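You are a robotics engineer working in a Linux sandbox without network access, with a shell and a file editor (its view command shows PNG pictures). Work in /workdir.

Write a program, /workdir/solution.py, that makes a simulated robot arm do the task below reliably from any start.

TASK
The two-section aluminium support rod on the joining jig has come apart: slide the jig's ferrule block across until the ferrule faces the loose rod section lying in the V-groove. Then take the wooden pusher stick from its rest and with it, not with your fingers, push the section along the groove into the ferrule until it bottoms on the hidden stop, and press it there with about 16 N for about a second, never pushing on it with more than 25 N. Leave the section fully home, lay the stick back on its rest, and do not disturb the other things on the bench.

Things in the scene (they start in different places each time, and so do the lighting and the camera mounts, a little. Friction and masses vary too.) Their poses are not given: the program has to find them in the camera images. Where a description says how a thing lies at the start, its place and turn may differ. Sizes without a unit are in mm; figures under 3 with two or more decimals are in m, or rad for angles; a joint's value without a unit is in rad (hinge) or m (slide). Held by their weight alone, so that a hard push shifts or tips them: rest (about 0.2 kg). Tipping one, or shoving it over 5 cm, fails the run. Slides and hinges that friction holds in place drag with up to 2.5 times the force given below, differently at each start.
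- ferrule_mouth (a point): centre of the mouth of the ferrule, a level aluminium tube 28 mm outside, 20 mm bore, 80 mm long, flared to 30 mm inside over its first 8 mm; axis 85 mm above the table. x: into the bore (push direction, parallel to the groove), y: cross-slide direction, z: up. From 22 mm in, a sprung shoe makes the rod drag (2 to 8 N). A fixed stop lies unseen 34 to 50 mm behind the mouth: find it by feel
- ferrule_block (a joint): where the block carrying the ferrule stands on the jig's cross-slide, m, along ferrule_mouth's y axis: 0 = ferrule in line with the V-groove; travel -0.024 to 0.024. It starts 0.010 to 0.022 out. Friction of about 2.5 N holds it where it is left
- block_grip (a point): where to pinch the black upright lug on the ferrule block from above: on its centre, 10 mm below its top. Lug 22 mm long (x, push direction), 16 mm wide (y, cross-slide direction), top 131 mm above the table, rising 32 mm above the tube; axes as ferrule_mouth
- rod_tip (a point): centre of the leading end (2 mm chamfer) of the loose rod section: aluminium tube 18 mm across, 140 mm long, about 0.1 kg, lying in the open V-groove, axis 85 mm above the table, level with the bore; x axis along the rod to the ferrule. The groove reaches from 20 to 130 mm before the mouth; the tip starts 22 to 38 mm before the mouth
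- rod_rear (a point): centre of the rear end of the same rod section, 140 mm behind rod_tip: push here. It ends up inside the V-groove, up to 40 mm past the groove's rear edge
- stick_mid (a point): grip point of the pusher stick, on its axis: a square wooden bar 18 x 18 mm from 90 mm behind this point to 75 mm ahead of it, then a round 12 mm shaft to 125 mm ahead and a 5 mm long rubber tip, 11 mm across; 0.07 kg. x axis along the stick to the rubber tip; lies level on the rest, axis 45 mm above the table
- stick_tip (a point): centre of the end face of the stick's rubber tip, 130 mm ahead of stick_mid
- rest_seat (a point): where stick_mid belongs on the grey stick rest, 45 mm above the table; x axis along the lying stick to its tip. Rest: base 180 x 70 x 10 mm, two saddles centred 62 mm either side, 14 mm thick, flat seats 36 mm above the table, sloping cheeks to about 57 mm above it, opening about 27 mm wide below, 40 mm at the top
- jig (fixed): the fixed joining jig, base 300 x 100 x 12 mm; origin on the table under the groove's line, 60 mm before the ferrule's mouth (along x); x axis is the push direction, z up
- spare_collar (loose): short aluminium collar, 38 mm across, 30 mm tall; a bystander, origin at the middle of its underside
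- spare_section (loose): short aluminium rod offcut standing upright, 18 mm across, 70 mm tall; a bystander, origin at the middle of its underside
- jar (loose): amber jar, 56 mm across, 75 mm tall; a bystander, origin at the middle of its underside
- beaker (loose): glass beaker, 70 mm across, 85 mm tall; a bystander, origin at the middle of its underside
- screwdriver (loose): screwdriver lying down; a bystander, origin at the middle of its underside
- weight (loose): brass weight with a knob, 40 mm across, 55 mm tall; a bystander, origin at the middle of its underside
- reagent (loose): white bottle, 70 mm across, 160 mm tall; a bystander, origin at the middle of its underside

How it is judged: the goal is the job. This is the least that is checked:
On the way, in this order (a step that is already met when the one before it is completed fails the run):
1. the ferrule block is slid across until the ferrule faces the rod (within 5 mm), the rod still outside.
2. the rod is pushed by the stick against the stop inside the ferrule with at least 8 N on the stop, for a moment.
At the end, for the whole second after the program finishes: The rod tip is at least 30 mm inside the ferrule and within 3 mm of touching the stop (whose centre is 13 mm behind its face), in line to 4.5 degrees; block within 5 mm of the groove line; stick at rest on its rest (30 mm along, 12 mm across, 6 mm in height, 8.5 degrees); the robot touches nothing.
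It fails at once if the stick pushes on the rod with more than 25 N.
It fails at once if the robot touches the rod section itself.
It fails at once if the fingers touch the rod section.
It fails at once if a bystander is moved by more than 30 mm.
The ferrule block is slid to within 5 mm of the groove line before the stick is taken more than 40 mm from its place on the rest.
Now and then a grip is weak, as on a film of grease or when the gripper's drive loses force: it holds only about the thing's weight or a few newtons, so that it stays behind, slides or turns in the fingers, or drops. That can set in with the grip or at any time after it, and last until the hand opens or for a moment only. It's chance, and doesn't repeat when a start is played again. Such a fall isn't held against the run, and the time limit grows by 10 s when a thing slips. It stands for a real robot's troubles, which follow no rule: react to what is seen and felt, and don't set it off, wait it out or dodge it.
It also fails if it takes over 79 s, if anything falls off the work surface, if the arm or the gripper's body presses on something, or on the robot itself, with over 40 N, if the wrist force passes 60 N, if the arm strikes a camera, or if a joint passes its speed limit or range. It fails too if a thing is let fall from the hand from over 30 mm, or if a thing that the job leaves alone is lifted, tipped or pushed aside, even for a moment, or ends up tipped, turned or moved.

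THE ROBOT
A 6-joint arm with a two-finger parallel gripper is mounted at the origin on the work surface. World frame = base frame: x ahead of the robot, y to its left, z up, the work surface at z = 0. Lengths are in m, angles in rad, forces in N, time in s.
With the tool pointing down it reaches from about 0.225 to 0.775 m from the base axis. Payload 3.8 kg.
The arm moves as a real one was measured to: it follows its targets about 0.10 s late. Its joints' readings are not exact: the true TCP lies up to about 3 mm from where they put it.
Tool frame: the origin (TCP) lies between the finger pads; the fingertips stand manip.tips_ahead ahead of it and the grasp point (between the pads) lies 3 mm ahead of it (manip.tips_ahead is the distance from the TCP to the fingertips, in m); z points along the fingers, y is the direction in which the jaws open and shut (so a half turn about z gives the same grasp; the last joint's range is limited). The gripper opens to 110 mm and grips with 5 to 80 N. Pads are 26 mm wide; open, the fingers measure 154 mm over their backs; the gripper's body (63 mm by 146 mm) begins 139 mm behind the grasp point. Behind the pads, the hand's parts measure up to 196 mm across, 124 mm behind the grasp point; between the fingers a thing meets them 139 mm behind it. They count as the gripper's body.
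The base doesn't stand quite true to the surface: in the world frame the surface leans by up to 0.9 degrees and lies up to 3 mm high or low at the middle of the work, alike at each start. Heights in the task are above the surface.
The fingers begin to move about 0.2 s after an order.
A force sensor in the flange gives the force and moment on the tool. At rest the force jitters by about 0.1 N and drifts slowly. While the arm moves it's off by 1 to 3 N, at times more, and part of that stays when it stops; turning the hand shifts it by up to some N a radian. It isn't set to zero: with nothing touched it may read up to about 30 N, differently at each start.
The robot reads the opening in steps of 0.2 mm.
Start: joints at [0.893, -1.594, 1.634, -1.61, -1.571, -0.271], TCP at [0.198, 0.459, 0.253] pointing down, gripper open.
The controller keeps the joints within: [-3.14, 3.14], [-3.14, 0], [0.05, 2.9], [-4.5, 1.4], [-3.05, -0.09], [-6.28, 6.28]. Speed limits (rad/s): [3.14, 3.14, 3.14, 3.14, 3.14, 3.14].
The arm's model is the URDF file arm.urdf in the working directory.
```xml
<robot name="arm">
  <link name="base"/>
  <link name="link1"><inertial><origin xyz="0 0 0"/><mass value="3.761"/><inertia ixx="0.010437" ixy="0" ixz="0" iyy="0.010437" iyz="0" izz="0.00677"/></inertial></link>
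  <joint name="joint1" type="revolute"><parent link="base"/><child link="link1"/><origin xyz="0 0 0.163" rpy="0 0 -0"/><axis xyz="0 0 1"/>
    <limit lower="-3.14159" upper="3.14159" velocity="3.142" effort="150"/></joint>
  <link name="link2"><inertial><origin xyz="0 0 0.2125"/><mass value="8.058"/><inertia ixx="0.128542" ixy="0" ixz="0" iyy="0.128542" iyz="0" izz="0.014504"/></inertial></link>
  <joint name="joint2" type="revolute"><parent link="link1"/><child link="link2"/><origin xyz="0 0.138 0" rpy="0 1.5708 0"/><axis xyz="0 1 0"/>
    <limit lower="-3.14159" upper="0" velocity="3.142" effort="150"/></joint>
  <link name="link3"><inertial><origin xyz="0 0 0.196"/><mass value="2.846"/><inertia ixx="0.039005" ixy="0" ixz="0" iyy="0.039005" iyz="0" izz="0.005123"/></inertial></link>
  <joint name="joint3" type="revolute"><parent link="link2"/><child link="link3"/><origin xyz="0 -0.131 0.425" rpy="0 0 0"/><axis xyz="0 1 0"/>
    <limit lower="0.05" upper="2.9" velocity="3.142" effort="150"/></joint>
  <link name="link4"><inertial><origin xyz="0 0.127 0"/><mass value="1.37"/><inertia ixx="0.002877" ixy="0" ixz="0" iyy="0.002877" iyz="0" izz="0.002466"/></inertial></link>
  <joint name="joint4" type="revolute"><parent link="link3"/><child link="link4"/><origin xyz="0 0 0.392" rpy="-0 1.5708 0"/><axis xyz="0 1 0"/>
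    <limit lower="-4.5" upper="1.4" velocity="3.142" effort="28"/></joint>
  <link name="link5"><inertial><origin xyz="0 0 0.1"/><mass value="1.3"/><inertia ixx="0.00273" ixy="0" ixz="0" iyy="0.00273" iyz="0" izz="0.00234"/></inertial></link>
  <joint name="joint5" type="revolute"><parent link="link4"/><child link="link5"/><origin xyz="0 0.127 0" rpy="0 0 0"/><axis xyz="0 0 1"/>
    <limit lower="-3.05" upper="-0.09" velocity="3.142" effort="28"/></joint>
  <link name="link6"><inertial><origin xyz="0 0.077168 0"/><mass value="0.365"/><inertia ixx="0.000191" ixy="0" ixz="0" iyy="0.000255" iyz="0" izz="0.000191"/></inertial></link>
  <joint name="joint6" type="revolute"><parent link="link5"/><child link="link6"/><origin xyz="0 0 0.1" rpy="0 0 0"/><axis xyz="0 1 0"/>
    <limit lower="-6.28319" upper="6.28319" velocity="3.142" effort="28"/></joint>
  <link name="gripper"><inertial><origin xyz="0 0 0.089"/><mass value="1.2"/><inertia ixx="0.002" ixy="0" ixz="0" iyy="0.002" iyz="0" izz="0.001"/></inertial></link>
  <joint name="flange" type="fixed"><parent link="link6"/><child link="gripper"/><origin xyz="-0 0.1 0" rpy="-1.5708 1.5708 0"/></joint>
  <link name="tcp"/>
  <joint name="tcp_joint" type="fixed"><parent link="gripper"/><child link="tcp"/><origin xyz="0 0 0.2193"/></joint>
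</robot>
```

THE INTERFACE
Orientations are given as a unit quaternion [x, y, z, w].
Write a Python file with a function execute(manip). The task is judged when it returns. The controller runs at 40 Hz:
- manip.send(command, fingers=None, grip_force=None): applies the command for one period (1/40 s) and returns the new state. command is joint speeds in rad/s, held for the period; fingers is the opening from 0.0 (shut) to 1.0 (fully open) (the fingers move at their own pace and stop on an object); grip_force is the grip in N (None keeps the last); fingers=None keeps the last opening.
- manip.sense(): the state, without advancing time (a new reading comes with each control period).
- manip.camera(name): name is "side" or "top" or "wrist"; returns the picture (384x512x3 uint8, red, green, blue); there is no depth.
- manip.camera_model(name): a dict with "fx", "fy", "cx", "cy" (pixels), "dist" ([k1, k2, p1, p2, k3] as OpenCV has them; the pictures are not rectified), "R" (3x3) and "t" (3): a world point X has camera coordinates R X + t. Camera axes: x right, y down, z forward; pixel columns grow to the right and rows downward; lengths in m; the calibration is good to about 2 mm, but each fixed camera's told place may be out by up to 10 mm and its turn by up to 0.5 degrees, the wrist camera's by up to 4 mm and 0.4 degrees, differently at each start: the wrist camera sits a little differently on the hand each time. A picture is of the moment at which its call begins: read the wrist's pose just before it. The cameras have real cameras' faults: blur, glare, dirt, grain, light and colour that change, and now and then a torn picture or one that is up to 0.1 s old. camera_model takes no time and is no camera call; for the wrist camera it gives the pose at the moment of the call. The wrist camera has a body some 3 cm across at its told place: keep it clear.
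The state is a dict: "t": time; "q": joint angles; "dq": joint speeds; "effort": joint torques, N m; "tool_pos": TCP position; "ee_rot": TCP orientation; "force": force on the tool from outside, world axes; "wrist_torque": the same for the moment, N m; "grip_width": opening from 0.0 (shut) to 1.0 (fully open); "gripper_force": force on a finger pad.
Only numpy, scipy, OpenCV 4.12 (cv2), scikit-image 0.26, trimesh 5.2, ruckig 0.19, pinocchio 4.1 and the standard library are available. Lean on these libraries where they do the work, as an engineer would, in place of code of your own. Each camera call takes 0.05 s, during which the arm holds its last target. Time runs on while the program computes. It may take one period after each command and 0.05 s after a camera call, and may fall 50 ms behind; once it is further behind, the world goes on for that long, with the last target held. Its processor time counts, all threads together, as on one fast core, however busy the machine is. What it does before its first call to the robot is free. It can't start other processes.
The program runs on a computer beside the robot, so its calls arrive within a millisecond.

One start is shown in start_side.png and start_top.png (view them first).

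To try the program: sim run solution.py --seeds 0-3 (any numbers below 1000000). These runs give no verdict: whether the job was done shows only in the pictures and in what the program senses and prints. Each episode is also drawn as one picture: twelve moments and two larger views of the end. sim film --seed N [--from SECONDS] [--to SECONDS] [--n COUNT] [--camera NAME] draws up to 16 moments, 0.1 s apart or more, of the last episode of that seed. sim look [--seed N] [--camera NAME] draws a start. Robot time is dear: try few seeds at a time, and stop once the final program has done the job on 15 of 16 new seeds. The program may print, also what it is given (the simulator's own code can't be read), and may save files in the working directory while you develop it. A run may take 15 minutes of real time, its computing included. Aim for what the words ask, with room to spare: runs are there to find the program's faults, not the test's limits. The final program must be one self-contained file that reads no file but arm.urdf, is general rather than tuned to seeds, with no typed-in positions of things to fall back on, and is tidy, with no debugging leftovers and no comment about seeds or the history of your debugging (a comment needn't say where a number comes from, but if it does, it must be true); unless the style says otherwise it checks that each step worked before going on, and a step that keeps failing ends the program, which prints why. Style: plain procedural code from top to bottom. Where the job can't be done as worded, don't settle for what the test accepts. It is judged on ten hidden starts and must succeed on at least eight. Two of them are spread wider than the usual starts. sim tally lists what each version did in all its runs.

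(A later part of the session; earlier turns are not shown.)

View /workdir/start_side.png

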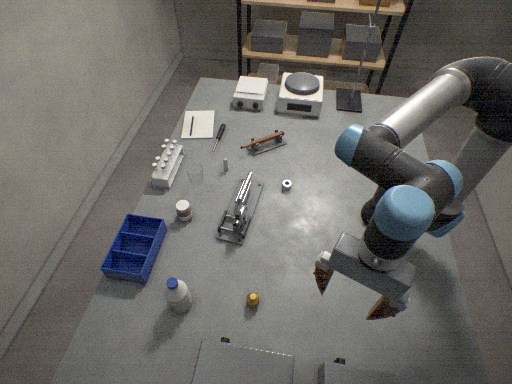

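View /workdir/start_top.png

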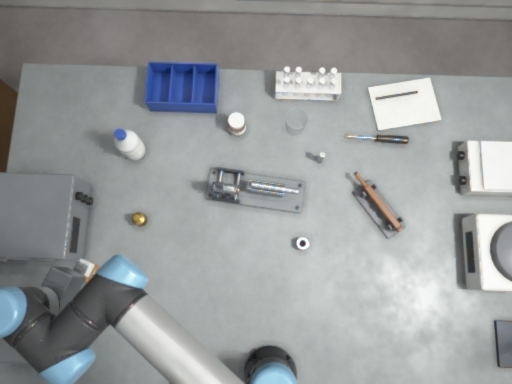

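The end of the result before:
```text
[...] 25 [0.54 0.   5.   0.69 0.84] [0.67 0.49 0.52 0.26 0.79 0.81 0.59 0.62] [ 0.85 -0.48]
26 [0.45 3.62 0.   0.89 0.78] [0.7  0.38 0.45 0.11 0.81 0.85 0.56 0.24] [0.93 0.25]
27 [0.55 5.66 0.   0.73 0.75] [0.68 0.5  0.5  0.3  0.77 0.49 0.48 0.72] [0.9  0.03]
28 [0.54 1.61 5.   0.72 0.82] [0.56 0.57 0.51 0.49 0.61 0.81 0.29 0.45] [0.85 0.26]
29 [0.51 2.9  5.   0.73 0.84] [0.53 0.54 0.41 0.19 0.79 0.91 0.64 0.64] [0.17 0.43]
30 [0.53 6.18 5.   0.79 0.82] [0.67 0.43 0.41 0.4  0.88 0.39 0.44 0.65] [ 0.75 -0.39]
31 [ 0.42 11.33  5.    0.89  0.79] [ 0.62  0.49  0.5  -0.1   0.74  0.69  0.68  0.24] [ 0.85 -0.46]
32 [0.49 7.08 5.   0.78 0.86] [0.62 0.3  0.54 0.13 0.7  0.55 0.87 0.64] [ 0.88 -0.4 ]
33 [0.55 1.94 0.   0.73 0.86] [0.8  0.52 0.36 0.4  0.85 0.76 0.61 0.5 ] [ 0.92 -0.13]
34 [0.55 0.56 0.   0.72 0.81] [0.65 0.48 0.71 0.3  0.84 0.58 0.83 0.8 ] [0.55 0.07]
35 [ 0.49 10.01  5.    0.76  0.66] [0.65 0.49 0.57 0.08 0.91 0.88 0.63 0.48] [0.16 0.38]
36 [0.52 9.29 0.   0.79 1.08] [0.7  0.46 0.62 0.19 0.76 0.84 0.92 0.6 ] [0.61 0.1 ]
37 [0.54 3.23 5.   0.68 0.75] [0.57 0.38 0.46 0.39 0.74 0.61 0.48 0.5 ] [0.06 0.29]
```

```bash
cd /workdir; cat dev/mot.py > dev/p2.py; cat >> dev/p2.py <<'E'
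def project(cam,P):
    X=P@cam['R'].T+cam['t']; return X[...,:2]/X[...,2:]*[cam['fx'],cam['fy']]+[cam['cx'],cam['cy']]
cell=.004; N=340; centre=np.array([.5,0]); n=45
def bird(img,cam,yaw,z):
    c,s=np.cos(yaw),np.sin(yaw); A=np.array([[c,-s],[s,c]])*cell; o=centre-A@[N/2,N/2]
    M=np.array([[*A[0],o[0]],[*A[1],o[1]],[0,0,z]]); M=cam['R']@M; M[:,2]+=cam['t']
    H=np.array([[cam['fx'],0,cam['cx']],[0,cam['fy'],cam['cy']],[0,0,1]])@M
    return cv2.warpPerspective(img,H,(N,N),flags=cv2.INTER_LINEAR|cv2.WARP_INVERSE_MAP,borderMode=cv2.BORDER_REPLICATE),A,o
def box(I,x0,x1,y0,y1):
    x0,x1,y0,y1=[int(round(v/4))+n for v in (x0,x1,y0,y1)];x1+=1;y1+=1; m=N-2*n
    return (I[y1:y1+m,x1:x1+m]-I[y0:y0+m,x1:x1+m]-I[y1:y1+m,x0:x0+m]+I[y0:y0+m,x0:x0+m])/((x1-x0)*(y1-y0))
def coarse(im,cam):
    g=cv2.GaussianBlur(np.log(im.mean(2).astype('f4')+4),(0,0),.6)
    gm=cv2.Sobel(g,-1,1,0)**2+cv2.Sobel(g,-1,0,1)**2; floor=4*np.median(gm)
    h=g-cv2.GaussianBlur(g,(0,0),10); h=np.tanh(h/np.sqrt(cv2.GaussianBlur(h*h,(0,0),15)+np.median(h*h)*4))
    f=cv2.GaussianBlur(im.astype('f4'),(0,0),.8)+6; f=f/np.median(f[::4,::4].reshape(-1,3),0); w=np.clip((f[...,0]-.5*f[...,1]-.5*f[...,2])/f.mean(2),0,.3).astype('f4')
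    out=[];o2=[]
    for a in np.radians(np.arange(0,360,5)):
        I=[]
        for z in (.012,.08):
            o,A_,org=bird(g,cam,a,z); gx=cv2.Sobel(o,-1,1,0)**2; gy=cv2.Sobel(o,-1,0,1)**2; I.append(cv2.integral((gy-gx)/(gx+gy+floor),sdepth=cv2.CV_32F))
        H=cv2.integral(bird(h,cam,a,.06)[0],sdepth=cv2.CV_32F); L,U=I
        parts=np.array([box(L,-140,140,46,54),box(L,-140,140,-54,-46),-box(L,-152,-146,-44,44),-box(L,28,60,-40,40),box(U,-110,15,-10,10),
           -box(H,60,110,32,48),-box(H,60,110,-48,-32),box(H,-115,15,-6,6)-box(H,-115,15,-40,40)])
        S=np.log(np.clip(parts,0,.5)+.08).mean(0)
        _,v,_,loc=cv2.minMaxLoc(S); out.append((v,*(org+A_@(np.array(loc)+n)),a))
        W=cv2.integral(bird(w,cam,a,.05)[0],sdepth=cv2.CV_32F)
        S=3*box(W,-88,72,-8,8)+box(W,76,124,-4,4)-4*box(W,-104,140,-24,24)
        _,v,_,loc=cv2.minMaxLoc(S); o2.append((v,*(org+A_@(np.array(loc)+n)),a))
    return max(out),max(o2)
def execute(m):
    np.set_printoptions(precision=4,suppress=True)
    A.q=m.sense()['q'].copy(); A.log=[]
    top=m.camera_model('top'); tims=[m.camera('top') for _ in range(3)]
    j,s=coarse(np.median(tims,0),top); print(j,s,hold(m,.025)['t'])
    out=[]
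    def shot(o,x,y,z,dy=0,T=1.2):
        c,sn=np.cos(o[3]),np.sin(o[3])
        move(m,np.array([o[1]+c*x-sn*y,o[2]+sn*x+c*y,z]),down(o[3]+dy),T); st=hold(m,0.25)
        out.append((m.camera_model('wrist'),[m.camera('wrist') for _ in range(3)],st))
    shot(j,.065,0,.25,0,1.8)
    shot(j,.075,.015,.23,-np.pi/2,1.3)
    shot(j,.04,0,.175,0,1.3)
    shot(j,-.17,0,.175,0,1.2)
    shot(s,-.01,0.04,.14,0,1.5)
    shot(s,-.01,-0.04,.14,0,.8)
    shot(s,-.0,0,.10,0,.8)
    pickle.dump((out,j,s,top,tims),open(f'data/p2_{len([f for f in os.listdir("data") if f.startswith("p2_")])}.pkl','wb'))
E
for s in 8 9 11 25 2; do sim run dev/p2.py --seeds $s; done
python3 -c "
import pickle,cv2,numpy as np
R=[]
for k in range(5):
  o=pickle.load(open(f'data/p2_{k}.pkl','rb'))[0]
  R.append(np.hstack([np.median(o[i][1],0)[:,a:b,::-1].astype('u1') for i,a,b in [(0,150,370),(1,60,460),(2,150,370),(3,150,370),(4,130,450),(5,70,390),(6,150,370)]]))
cv2.imwrite('m.png',np.vstack(R))"
```

View /workdir/m.png

```text
seed 8: ran (13.24 s, 0.29 s of it while the program computed)
  peaks (forces smoothed over 0.04 s; joint_speed as a share of its limit): {'wrist_N': 1.33, 'joint_speed': 0.74}
  printed:
    (-0.7046079039573669, np.float64(0.5060422430536424), np.float64(0.12697831034818785), np.float64(1.7453292519943295)) (0.5968441963195801, np.float64(0.38538022425429797), np.float64(-0.2652966396470279), np.float64(0.4363323129985824)) 0.4667
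seed 8 drawn, picture: /workdir/pics/film_3_8.png
1 run
seed 9: ran (13.6 s, 0.65 s of it while the program computed)
  peaks (forces smoothed over 0.04 s; joint_speed as a share of its limit): {'wrist_N': 1.81, 'joint_speed': 0.73}
  printed:
    (-0.7195477485656738, np.float64(0.640442364922013), np.float64(0.17098521028180225), np.float64(1.7453292519943295)) (0.5346810221672058, np.float64(0.5576125421635545), np.float64(-0.4407548014321032), np.float64(0.9599310885968813)) 0.825
seed 9 drawn, picture: /workdir/pics/film_4_9.png
1 run
seed 11: ran (13.57 s, 0.62 s of it while the program computed)
  peaks (forces smoothed over 0.04 s; joint_speed as a share of its limit): {'wrist_N': 1.33, 'joint_speed': 0.74}
  printed:
    (-0.7277621626853943, np.float64(0.47959963527429283), np.float64(0.06858443787812307), np.float64(1.3962634015954636)) (0.5132061243057251, np.float64(0.39526417563439287), np.float64(-0.43459223082615817), np.float64(0.5235987755982988)) 0.8
seed 11 drawn, picture: /workdir/pics/film_5_11.png
1 run
seed 25: ran (13.49 s, 0.54 s of it while the program computed)
  peaks (forces smoothed over 0.04 s; joint_speed as a share of its limit): {'wrist_N': 1.4, 'joint_speed': 0.73}
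  printed:
    (-0.7372968792915344, np.float64(0.5720000000000002), np.float64(0.17200000000000004), np.float64(1.5707963267948966)) (0.5199741125106812, np.float64(0.4789807461257613), np.float64(-0.3368652415530138), np.float64(0.9599310885968813)) 0.7167
seed 25 drawn, picture: /workdir/pics/film_6_25.png
1 run
seed 2: ran (13.63 s, 0.68 s of it while the program computed)
  peaks (forces smoothed over 0.04 s; joint_speed as a share of its limit): {'wrist_N': 1.68, 'joint_speed': 0.74}
  printed:
    (-0.65796959400177, np.float64(0.4913980944008488), np.float64(0.20460207041978662), np.float64(1.3962634015954636)) (0.5352610349655151, np.float64(0.4269476500141337), np.float64(-0.3982051659151882), np.float64(0.8726646259971648)) 0.8583
seed 2 drawn, picture: /workdir/pics/film_7_2.png
1 run
```

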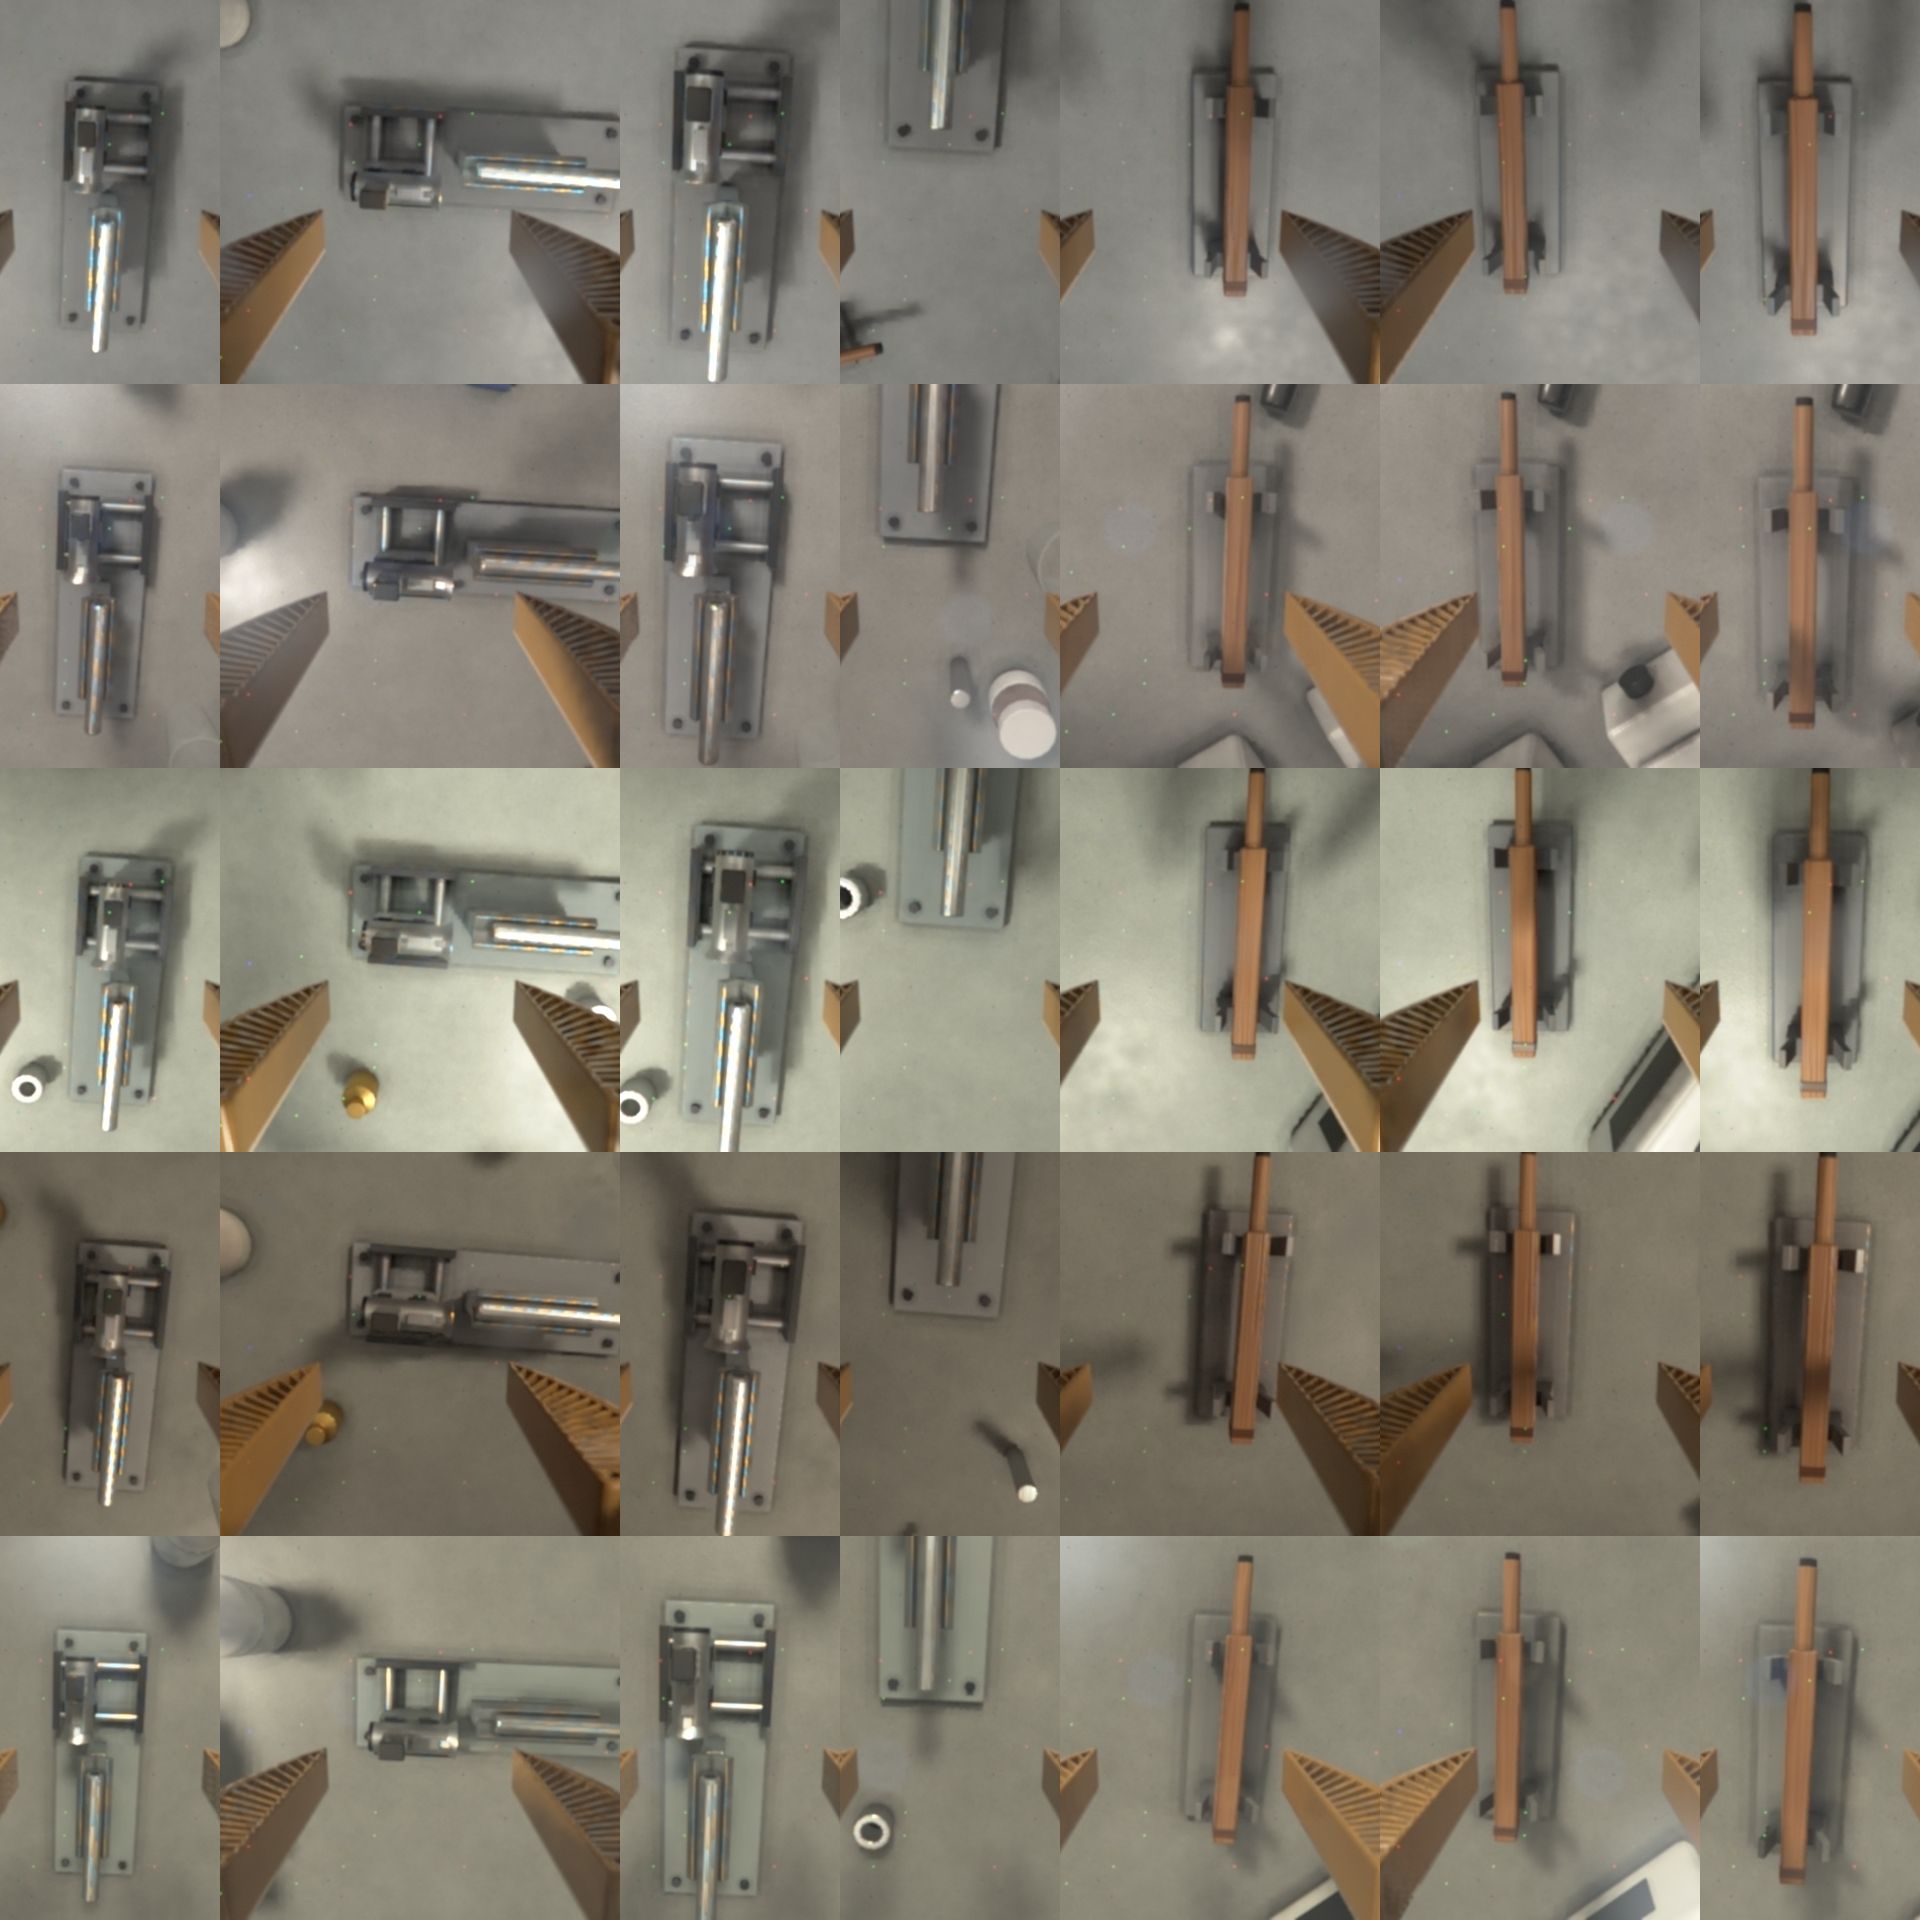

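```bash
cd /workdir; cat > dev/fine.py <<'E'
import pickle,cv2,numpy as np,time,sys
from scipy.optimize import least_squares
from scipy.spatial.transform import Rotation as Rot
np.set_printoptions(precision=2,suppress=True,linewidth=200)
def pose(p,r):
    T=np.eye(4); T[:3,:3]=cv2.Rodrigues(np.array(r,float))[0]; T[:3,3]=p; return T
def app(T,P): return P@T[:3,:3].T+T[:3,3]
def proj(v,D,P):
    X=app(D@v['T'],P); return X[...,:2]/X[...,2:]*v['K'][[0,1],[0,1]]+v['K'][:2,2]
def bird(img,v,D,T,z,xr,yr,cell):
    M=(D@v['T']@T)[:3]@np.array([[cell,0,xr[0]],[0,cell,yr[0]],[0,0,z],[0,0,1]])
    return cv2.warpPerspective(img,v['K']@M,(round((xr[1]-xr[0])/cell)+1,round((yr[1]-yr[0])/cell)+1),flags=cv2.INTER_LINEAR|cv2.WARP_INVERSE_MAP,borderMode=cv2.BORDER_REPLICATE)
def view(c,ims):
    T=np.eye(4); T[:3,:3]=c['R']; T[:3,3]=c['t']; im=np.median(ims,0).astype('f4')
    return dict(T=T,K=np.array([[c['fx'],0,c['cx']],[0,c['fy'],c['cy']],[0,0,1]]),im=im,g=np.log(im.mean(2)+4))
SX,SY,SZ=.135,.036,.016
SC=np.array([[a*SX,b*SY,SZ] for a in (1,-1) for b in (1,-1)])
def blobs(g):
    return cv2.GaussianBlur(g,(0,0),5.5)-cv2.GaussianBlur(g,(0,0),3)
def search(v,T):
    best=[]
    for a in np.radians(np.arange(-12,12.1,1)):
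        Ta=T@pose([0,0,0],[0,0,a]); B=blobs(bird(v['g'],v,np.eye(4),Ta,SZ,(-.18,.18),(-.08,.08),.001)); B=cv2.dilate(B,np.ones((3,3)))
        S=np.prod([np.clip(B[int(y*1000+40):int(y*1000+40)+81,int(x*1000+140):int(x*1000+140)+81],.002,.12) for x,y,_ in SC],0)**.25
        _,s,_,l=cv2.minMaxLoc(S); best.append((s,a,l))
    s,a,l=max(best); print('search',s,np.degrees(a),l)
    return T@pose([0,0,0],[0,0,a])@pose([(l[0]-40)/1000,(l[1]-40)/1000,0],[0,0,0])
def spot(v,D,T,P,r):
    uv=proj(v,D,app(T,P))
    if not(12<uv[0]<500 and 12<uv[1]<372): return
    B=blobs(bird(v['g'],v,D,T,P[2],(P[0]-.03,P[0]+.03),(P[1]-.03,P[1]+.03),.001))
    w=B[30-r:31+r,30-r:31+r]; _,s,_,(i,j)=cv2.minMaxLoc(w)
    if min(i,j)==0 or max(i,j)==2*r or s<.02: return
    f=lambda a,b,c:.5*(a-c)/(a-2*b+c)
    d=np.array([i-r+f(*w[j,i-1:i+2]),j-r+f(*w[j-1:j+2,i]),0])/1000
    return proj(v,D,app(T,P+d)),s
def fit(V,T):
    D=np.eye(4);x=np.zeros(12);T0=T
    for r in (10,5,3):
        obs=[(i,k,*o) for i,v in enumerate(V) for k,P in enumerate(SC) if not(i==1 and k==0) and (o:=spot(v,D,T,P,r))]
        un=lambda x:(pose(x[:3],x[3:6]),T0@pose(x[6:9],x[9:]))
        def res(x):
            D,T=un(x); return np.r_[np.concatenate([(proj(V[i],D,app(T,SC[k]))-uv)/.4 for i,k,uv,s in obs]),x/[.003,.003,.003,.005,.005,.005,.02,.02,.005,.012,.012,.1]]
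        s=least_squares(res,x,loss='soft_l1',x_scale=.003); x=s.x; D,T=un(x)
    print('cam',x[:3]*1000,np.degrees(x[3:6]),'jig',T[:3,3]*1000,'normal',np.degrees(T[:2,2]))
    print(' sd',np.sqrt(np.diag(np.linalg.inv(s.jac.T@s.jac)))*1000)
    print([(i,k,round(s_,2)) for i,k,_,s_ in obs]); print(s.fun[:-12]*.4)
    return D,T
out=[]
for k in range(5):
    o,j,s,top,tims=pickle.load(open(f'data/p2_{k}.pkl','rb')); V=[view(c,i) for c,i,_ in o]
    T=search(V[0],pose([j[1],j[2],0],[0,0,j[3]])); D,T=fit(V[:4],T); out.append((V,D,T,s))
pickle.dump(out,open('data/fit.pkl','wb'))
rows=[]
for z,vs in ((.012,(2,3)),(.085,(2,3)),(.131,(2,1))):
    rows.append(np.hstack([np.mean([(lambda b:b/b.mean())(bird(V[i]['im'],V[i],D,T,z,(-.16,.16),(-.06,.06),.001/3)) for V,D,T,_ in out],0) for i in vs]))
im=np.clip(np.vstack(rows)[...,::-1]*120,0,255).astype('u1')
for x in range(0,961,60):
  for o in (0,961):
    for y in range(0,1083,361): cv2.putText(im,str(x//3-160),(o+x-10,y+20),0,.4,(0,255,0)); cv2.line(im,(o+x,y+22),(o+x,y+50),(0,255,0)); im[y+180,o+x:o+x+10]=(0,0,255)
cv2.imwrite('m.png',im)
E
python3 dev/fine.py
```

View /workdir/m.png

```text
search 0.11999999731779099 -2.0 (47, 44)
cam [-0.63 -1.53  1.23] [-0.36 -0.12  1.01] jig [502.57 136.02  -6.34] normal [-0.96  0.32]
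 sd [ 1.37  1.58  3.14  3.34  2.94  2.23  0.29  0.33  3.31 10.42  7.95  1.74]
[(0, 0, 0.24), (0, 1, 0.15), (0, 2, 0.19), (0, 3, 0.18), (1, 1, 0.18), (1, 2, 0.18), (1, 3, 0.2), (2, 0, 0.28), (2, 1, 0.18), (2, 2, 0.19), (2, 3, 0.2), (3, 2, 0.27), (3, 3, 0.21)]
[-0.23  0.25  0.01  0.18 -0.19 -0.31  0.37 -0.54  0.01 -0.27 -0.02  0.97  0.01 -0.11 -0.22 -1.68  0.11  0.68  0.14  0.11  0.31  0.08 -0.31  0.2   0.1  -0.22]
search 0.11999999731779099 -3.0000000000000004 (41, 50)
cam [ 2.12 -1.93  1.02] [-0.05 -0.13  0.84] jig [628.24 169.73  -5.3 ] normal [-0.11  0.53]
 sd [1.51 1.58 3.   3.3  3.09 2.27 0.36 0.39 3.21 8.11 8.18 1.84]
[(0, 0, 0.15), (0, 1, 0.19), (0, 2, 0.17), (0, 3, 0.16), (1, 1, 0.15), (1, 2, 0.16), (1, 3, 0.12), (2, 0, 0.1), (2, 1, 0.19), (2, 2, 0.18), (2, 3, 0.18), (3, 2, 0.21), (3, 3, 0.17)]
[-0.33  0.4   0.21  0.62 -0.27 -0.34  0.17 -0.35 -0.72  0.12  0.06  0.11  0.35 -0.2   0.09  1.33  0.09  0.13 -0.19  0.11  0.34 -0.06 -0.38 -1.01  0.13 -0.64]
search 0.11999999731779099 -3.0000000000000004 (41, 30)
cam [ 0.69 -0.23  1.75] [-0.48  0.13  0.93] jig [487.86  70.86  -8.02] normal [-1.73  0.58]
 sd [ 1.54  1.44  3.48  2.9   3.36  3.09  0.31  0.37  3.7  10.17  8.14  2.68]
[(0, 0, 0.23), (0, 1, 0.18), (0, 2, 0.22), (0, 3, 0.23), (1, 1, 0.19), (1, 2, 0.2), (1, 3, 0.2), (2, 0, 0.24), (2, 1, 0.19), (2, 2, 0.21), (2, 3, 0.26), (3, 2, 0.18), (3, 3, 0.15)]
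[-0.46 -0.06  0.15 -0.15 -0.6   0.    0.44 -0.07  0.13 -0.18 -0.01  1.74 -0.13 -0.27 -0.21  0.5   0.44  0.12 -0.1  -0.06  0.42 -0.12 -1.4   0.34  0.31 -0.47]
search 0.11999999731779099 -4.0 (37, 35)
cam [-1.92  0.77  1.76] [ 0.01 -0.3   0.63] jig [579.88 169.92  -5.31] normal [0.73 0.29]
 sd [ 1.81  1.36  3.34  2.65  3.81  2.68  0.36  0.4   3.59 10.4   9.09  2.44]
[(0, 0, 0.21), (0, 1, 0.27), (0, 2, 0.24), (0, 3, 0.2), (1, 1, 0.25), (1, 2, 0.29), (1, 3, 0.27), (2, 0, 0.21), (2, 1, 0.28), (2, 2, 0.3), (2, 3, 0.22), (3, 2, 0.32), (3, 3, 0.24)]
[-0.85 -0.02  0.28  0.13 -0.14 -0.47  0.58  0.05  0.52 -0.17 -0.05  0.37 -0.31 -0.14 -0.66  0.73  0.3  -0.04  0.01 -0.06  0.3   0.46 -0.63 -0.4   0.24 -0.14]
search 0.11999999731779099 -1.0 (37, 55)
cam [0.7  2.35 2.62] [-0.03 -0.07  0.95] jig [475.69 203.06  -7.56] normal [-1.13  0.84]
 sd [ 1.34  1.64  4.18  3.11  2.77  1.96  0.35  0.39  4.39 10.8   8.37  1.7 ]
[(0, 0, 0.19), (0, 1, 0.18), (0, 2, 0.15), (0, 3, 0.23), (1, 1, 0.15), (1, 2, 0.12), (1, 3, 0.17), (2, 0, 0.22), (2, 1, 0.2), (2, 2, 0.16), (2, 3, 0.24), (3, 2, 0.22), (3, 3, 0.27)]
[-0.19  1.12 -0.03  0.54 -0.16 -0.18 -0.07 -0.35 -0.47 -0.11  0.57  0.12  0.    0.02  0.07  1.96  0.22 -0.33  0.16  0.29  0.1  -0.08  0.   -0.39 -0.2  -0.52]
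```

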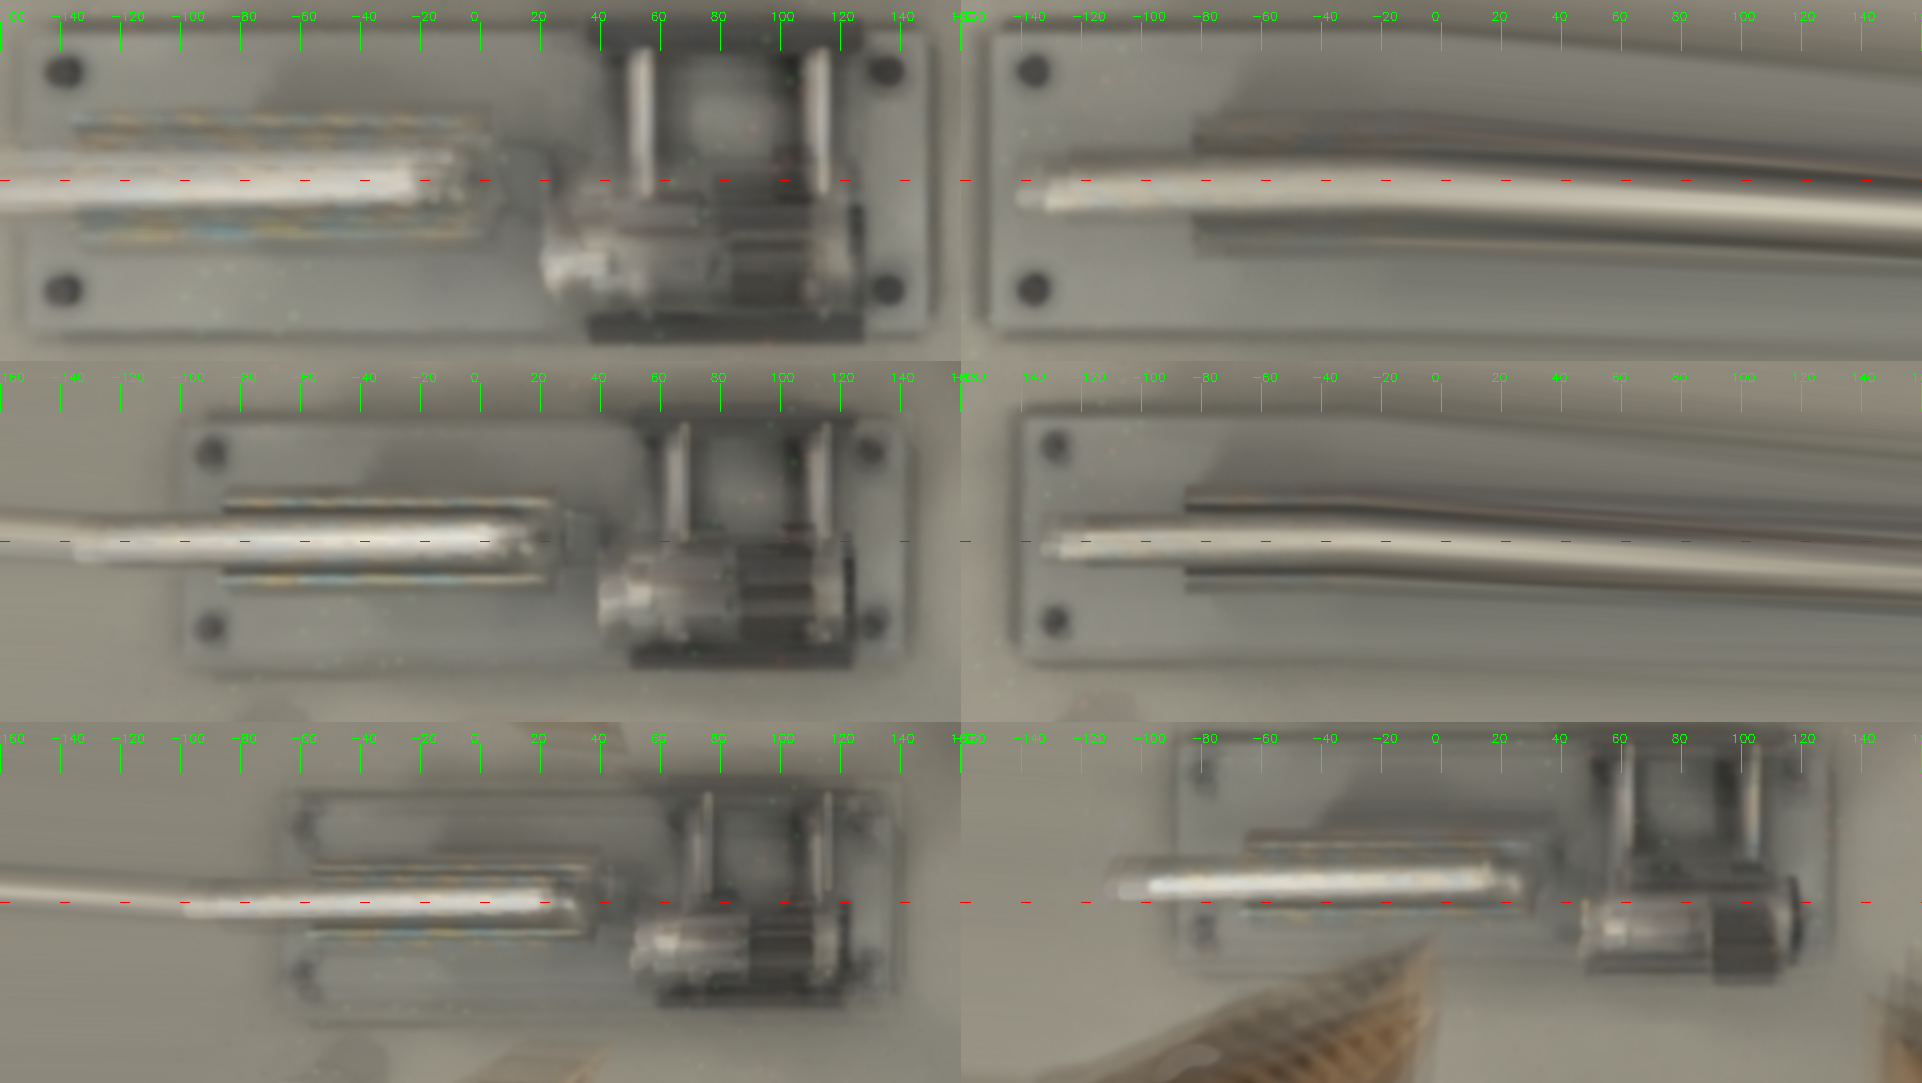

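```bash
cd /workdir; sed -n '1,/^SX/p' dev/fine.py > dev/f2.py; cat >> dev/f2.py <<'E'
out=pickle.load(open('data/fit.pkl','rb')); rows=[]
for V,D,T,_ in out:
    r=[bird(V[i]['im'],V[i],D,T,z,xr,(-.04,.04),.00025) for i,z,xr in ((2,.131,(.04,.13)),(0,.131,(.07,.13)),(1,.131,(.07,.13)),(2,.085,(-.1,.0)),(3,.085,(-.145,-.045)))]
    rows.append(np.hstack([np.clip(b/b.mean()*110,0,255) for b in r]))
im=np.vstack(rows)[...,::-1].astype('u1').copy(); im[160::321,::6]=(0,0,255)
cv2.imwrite('m.png',im)
E
python3 dev/f2.py
```

View /workdir/m.png

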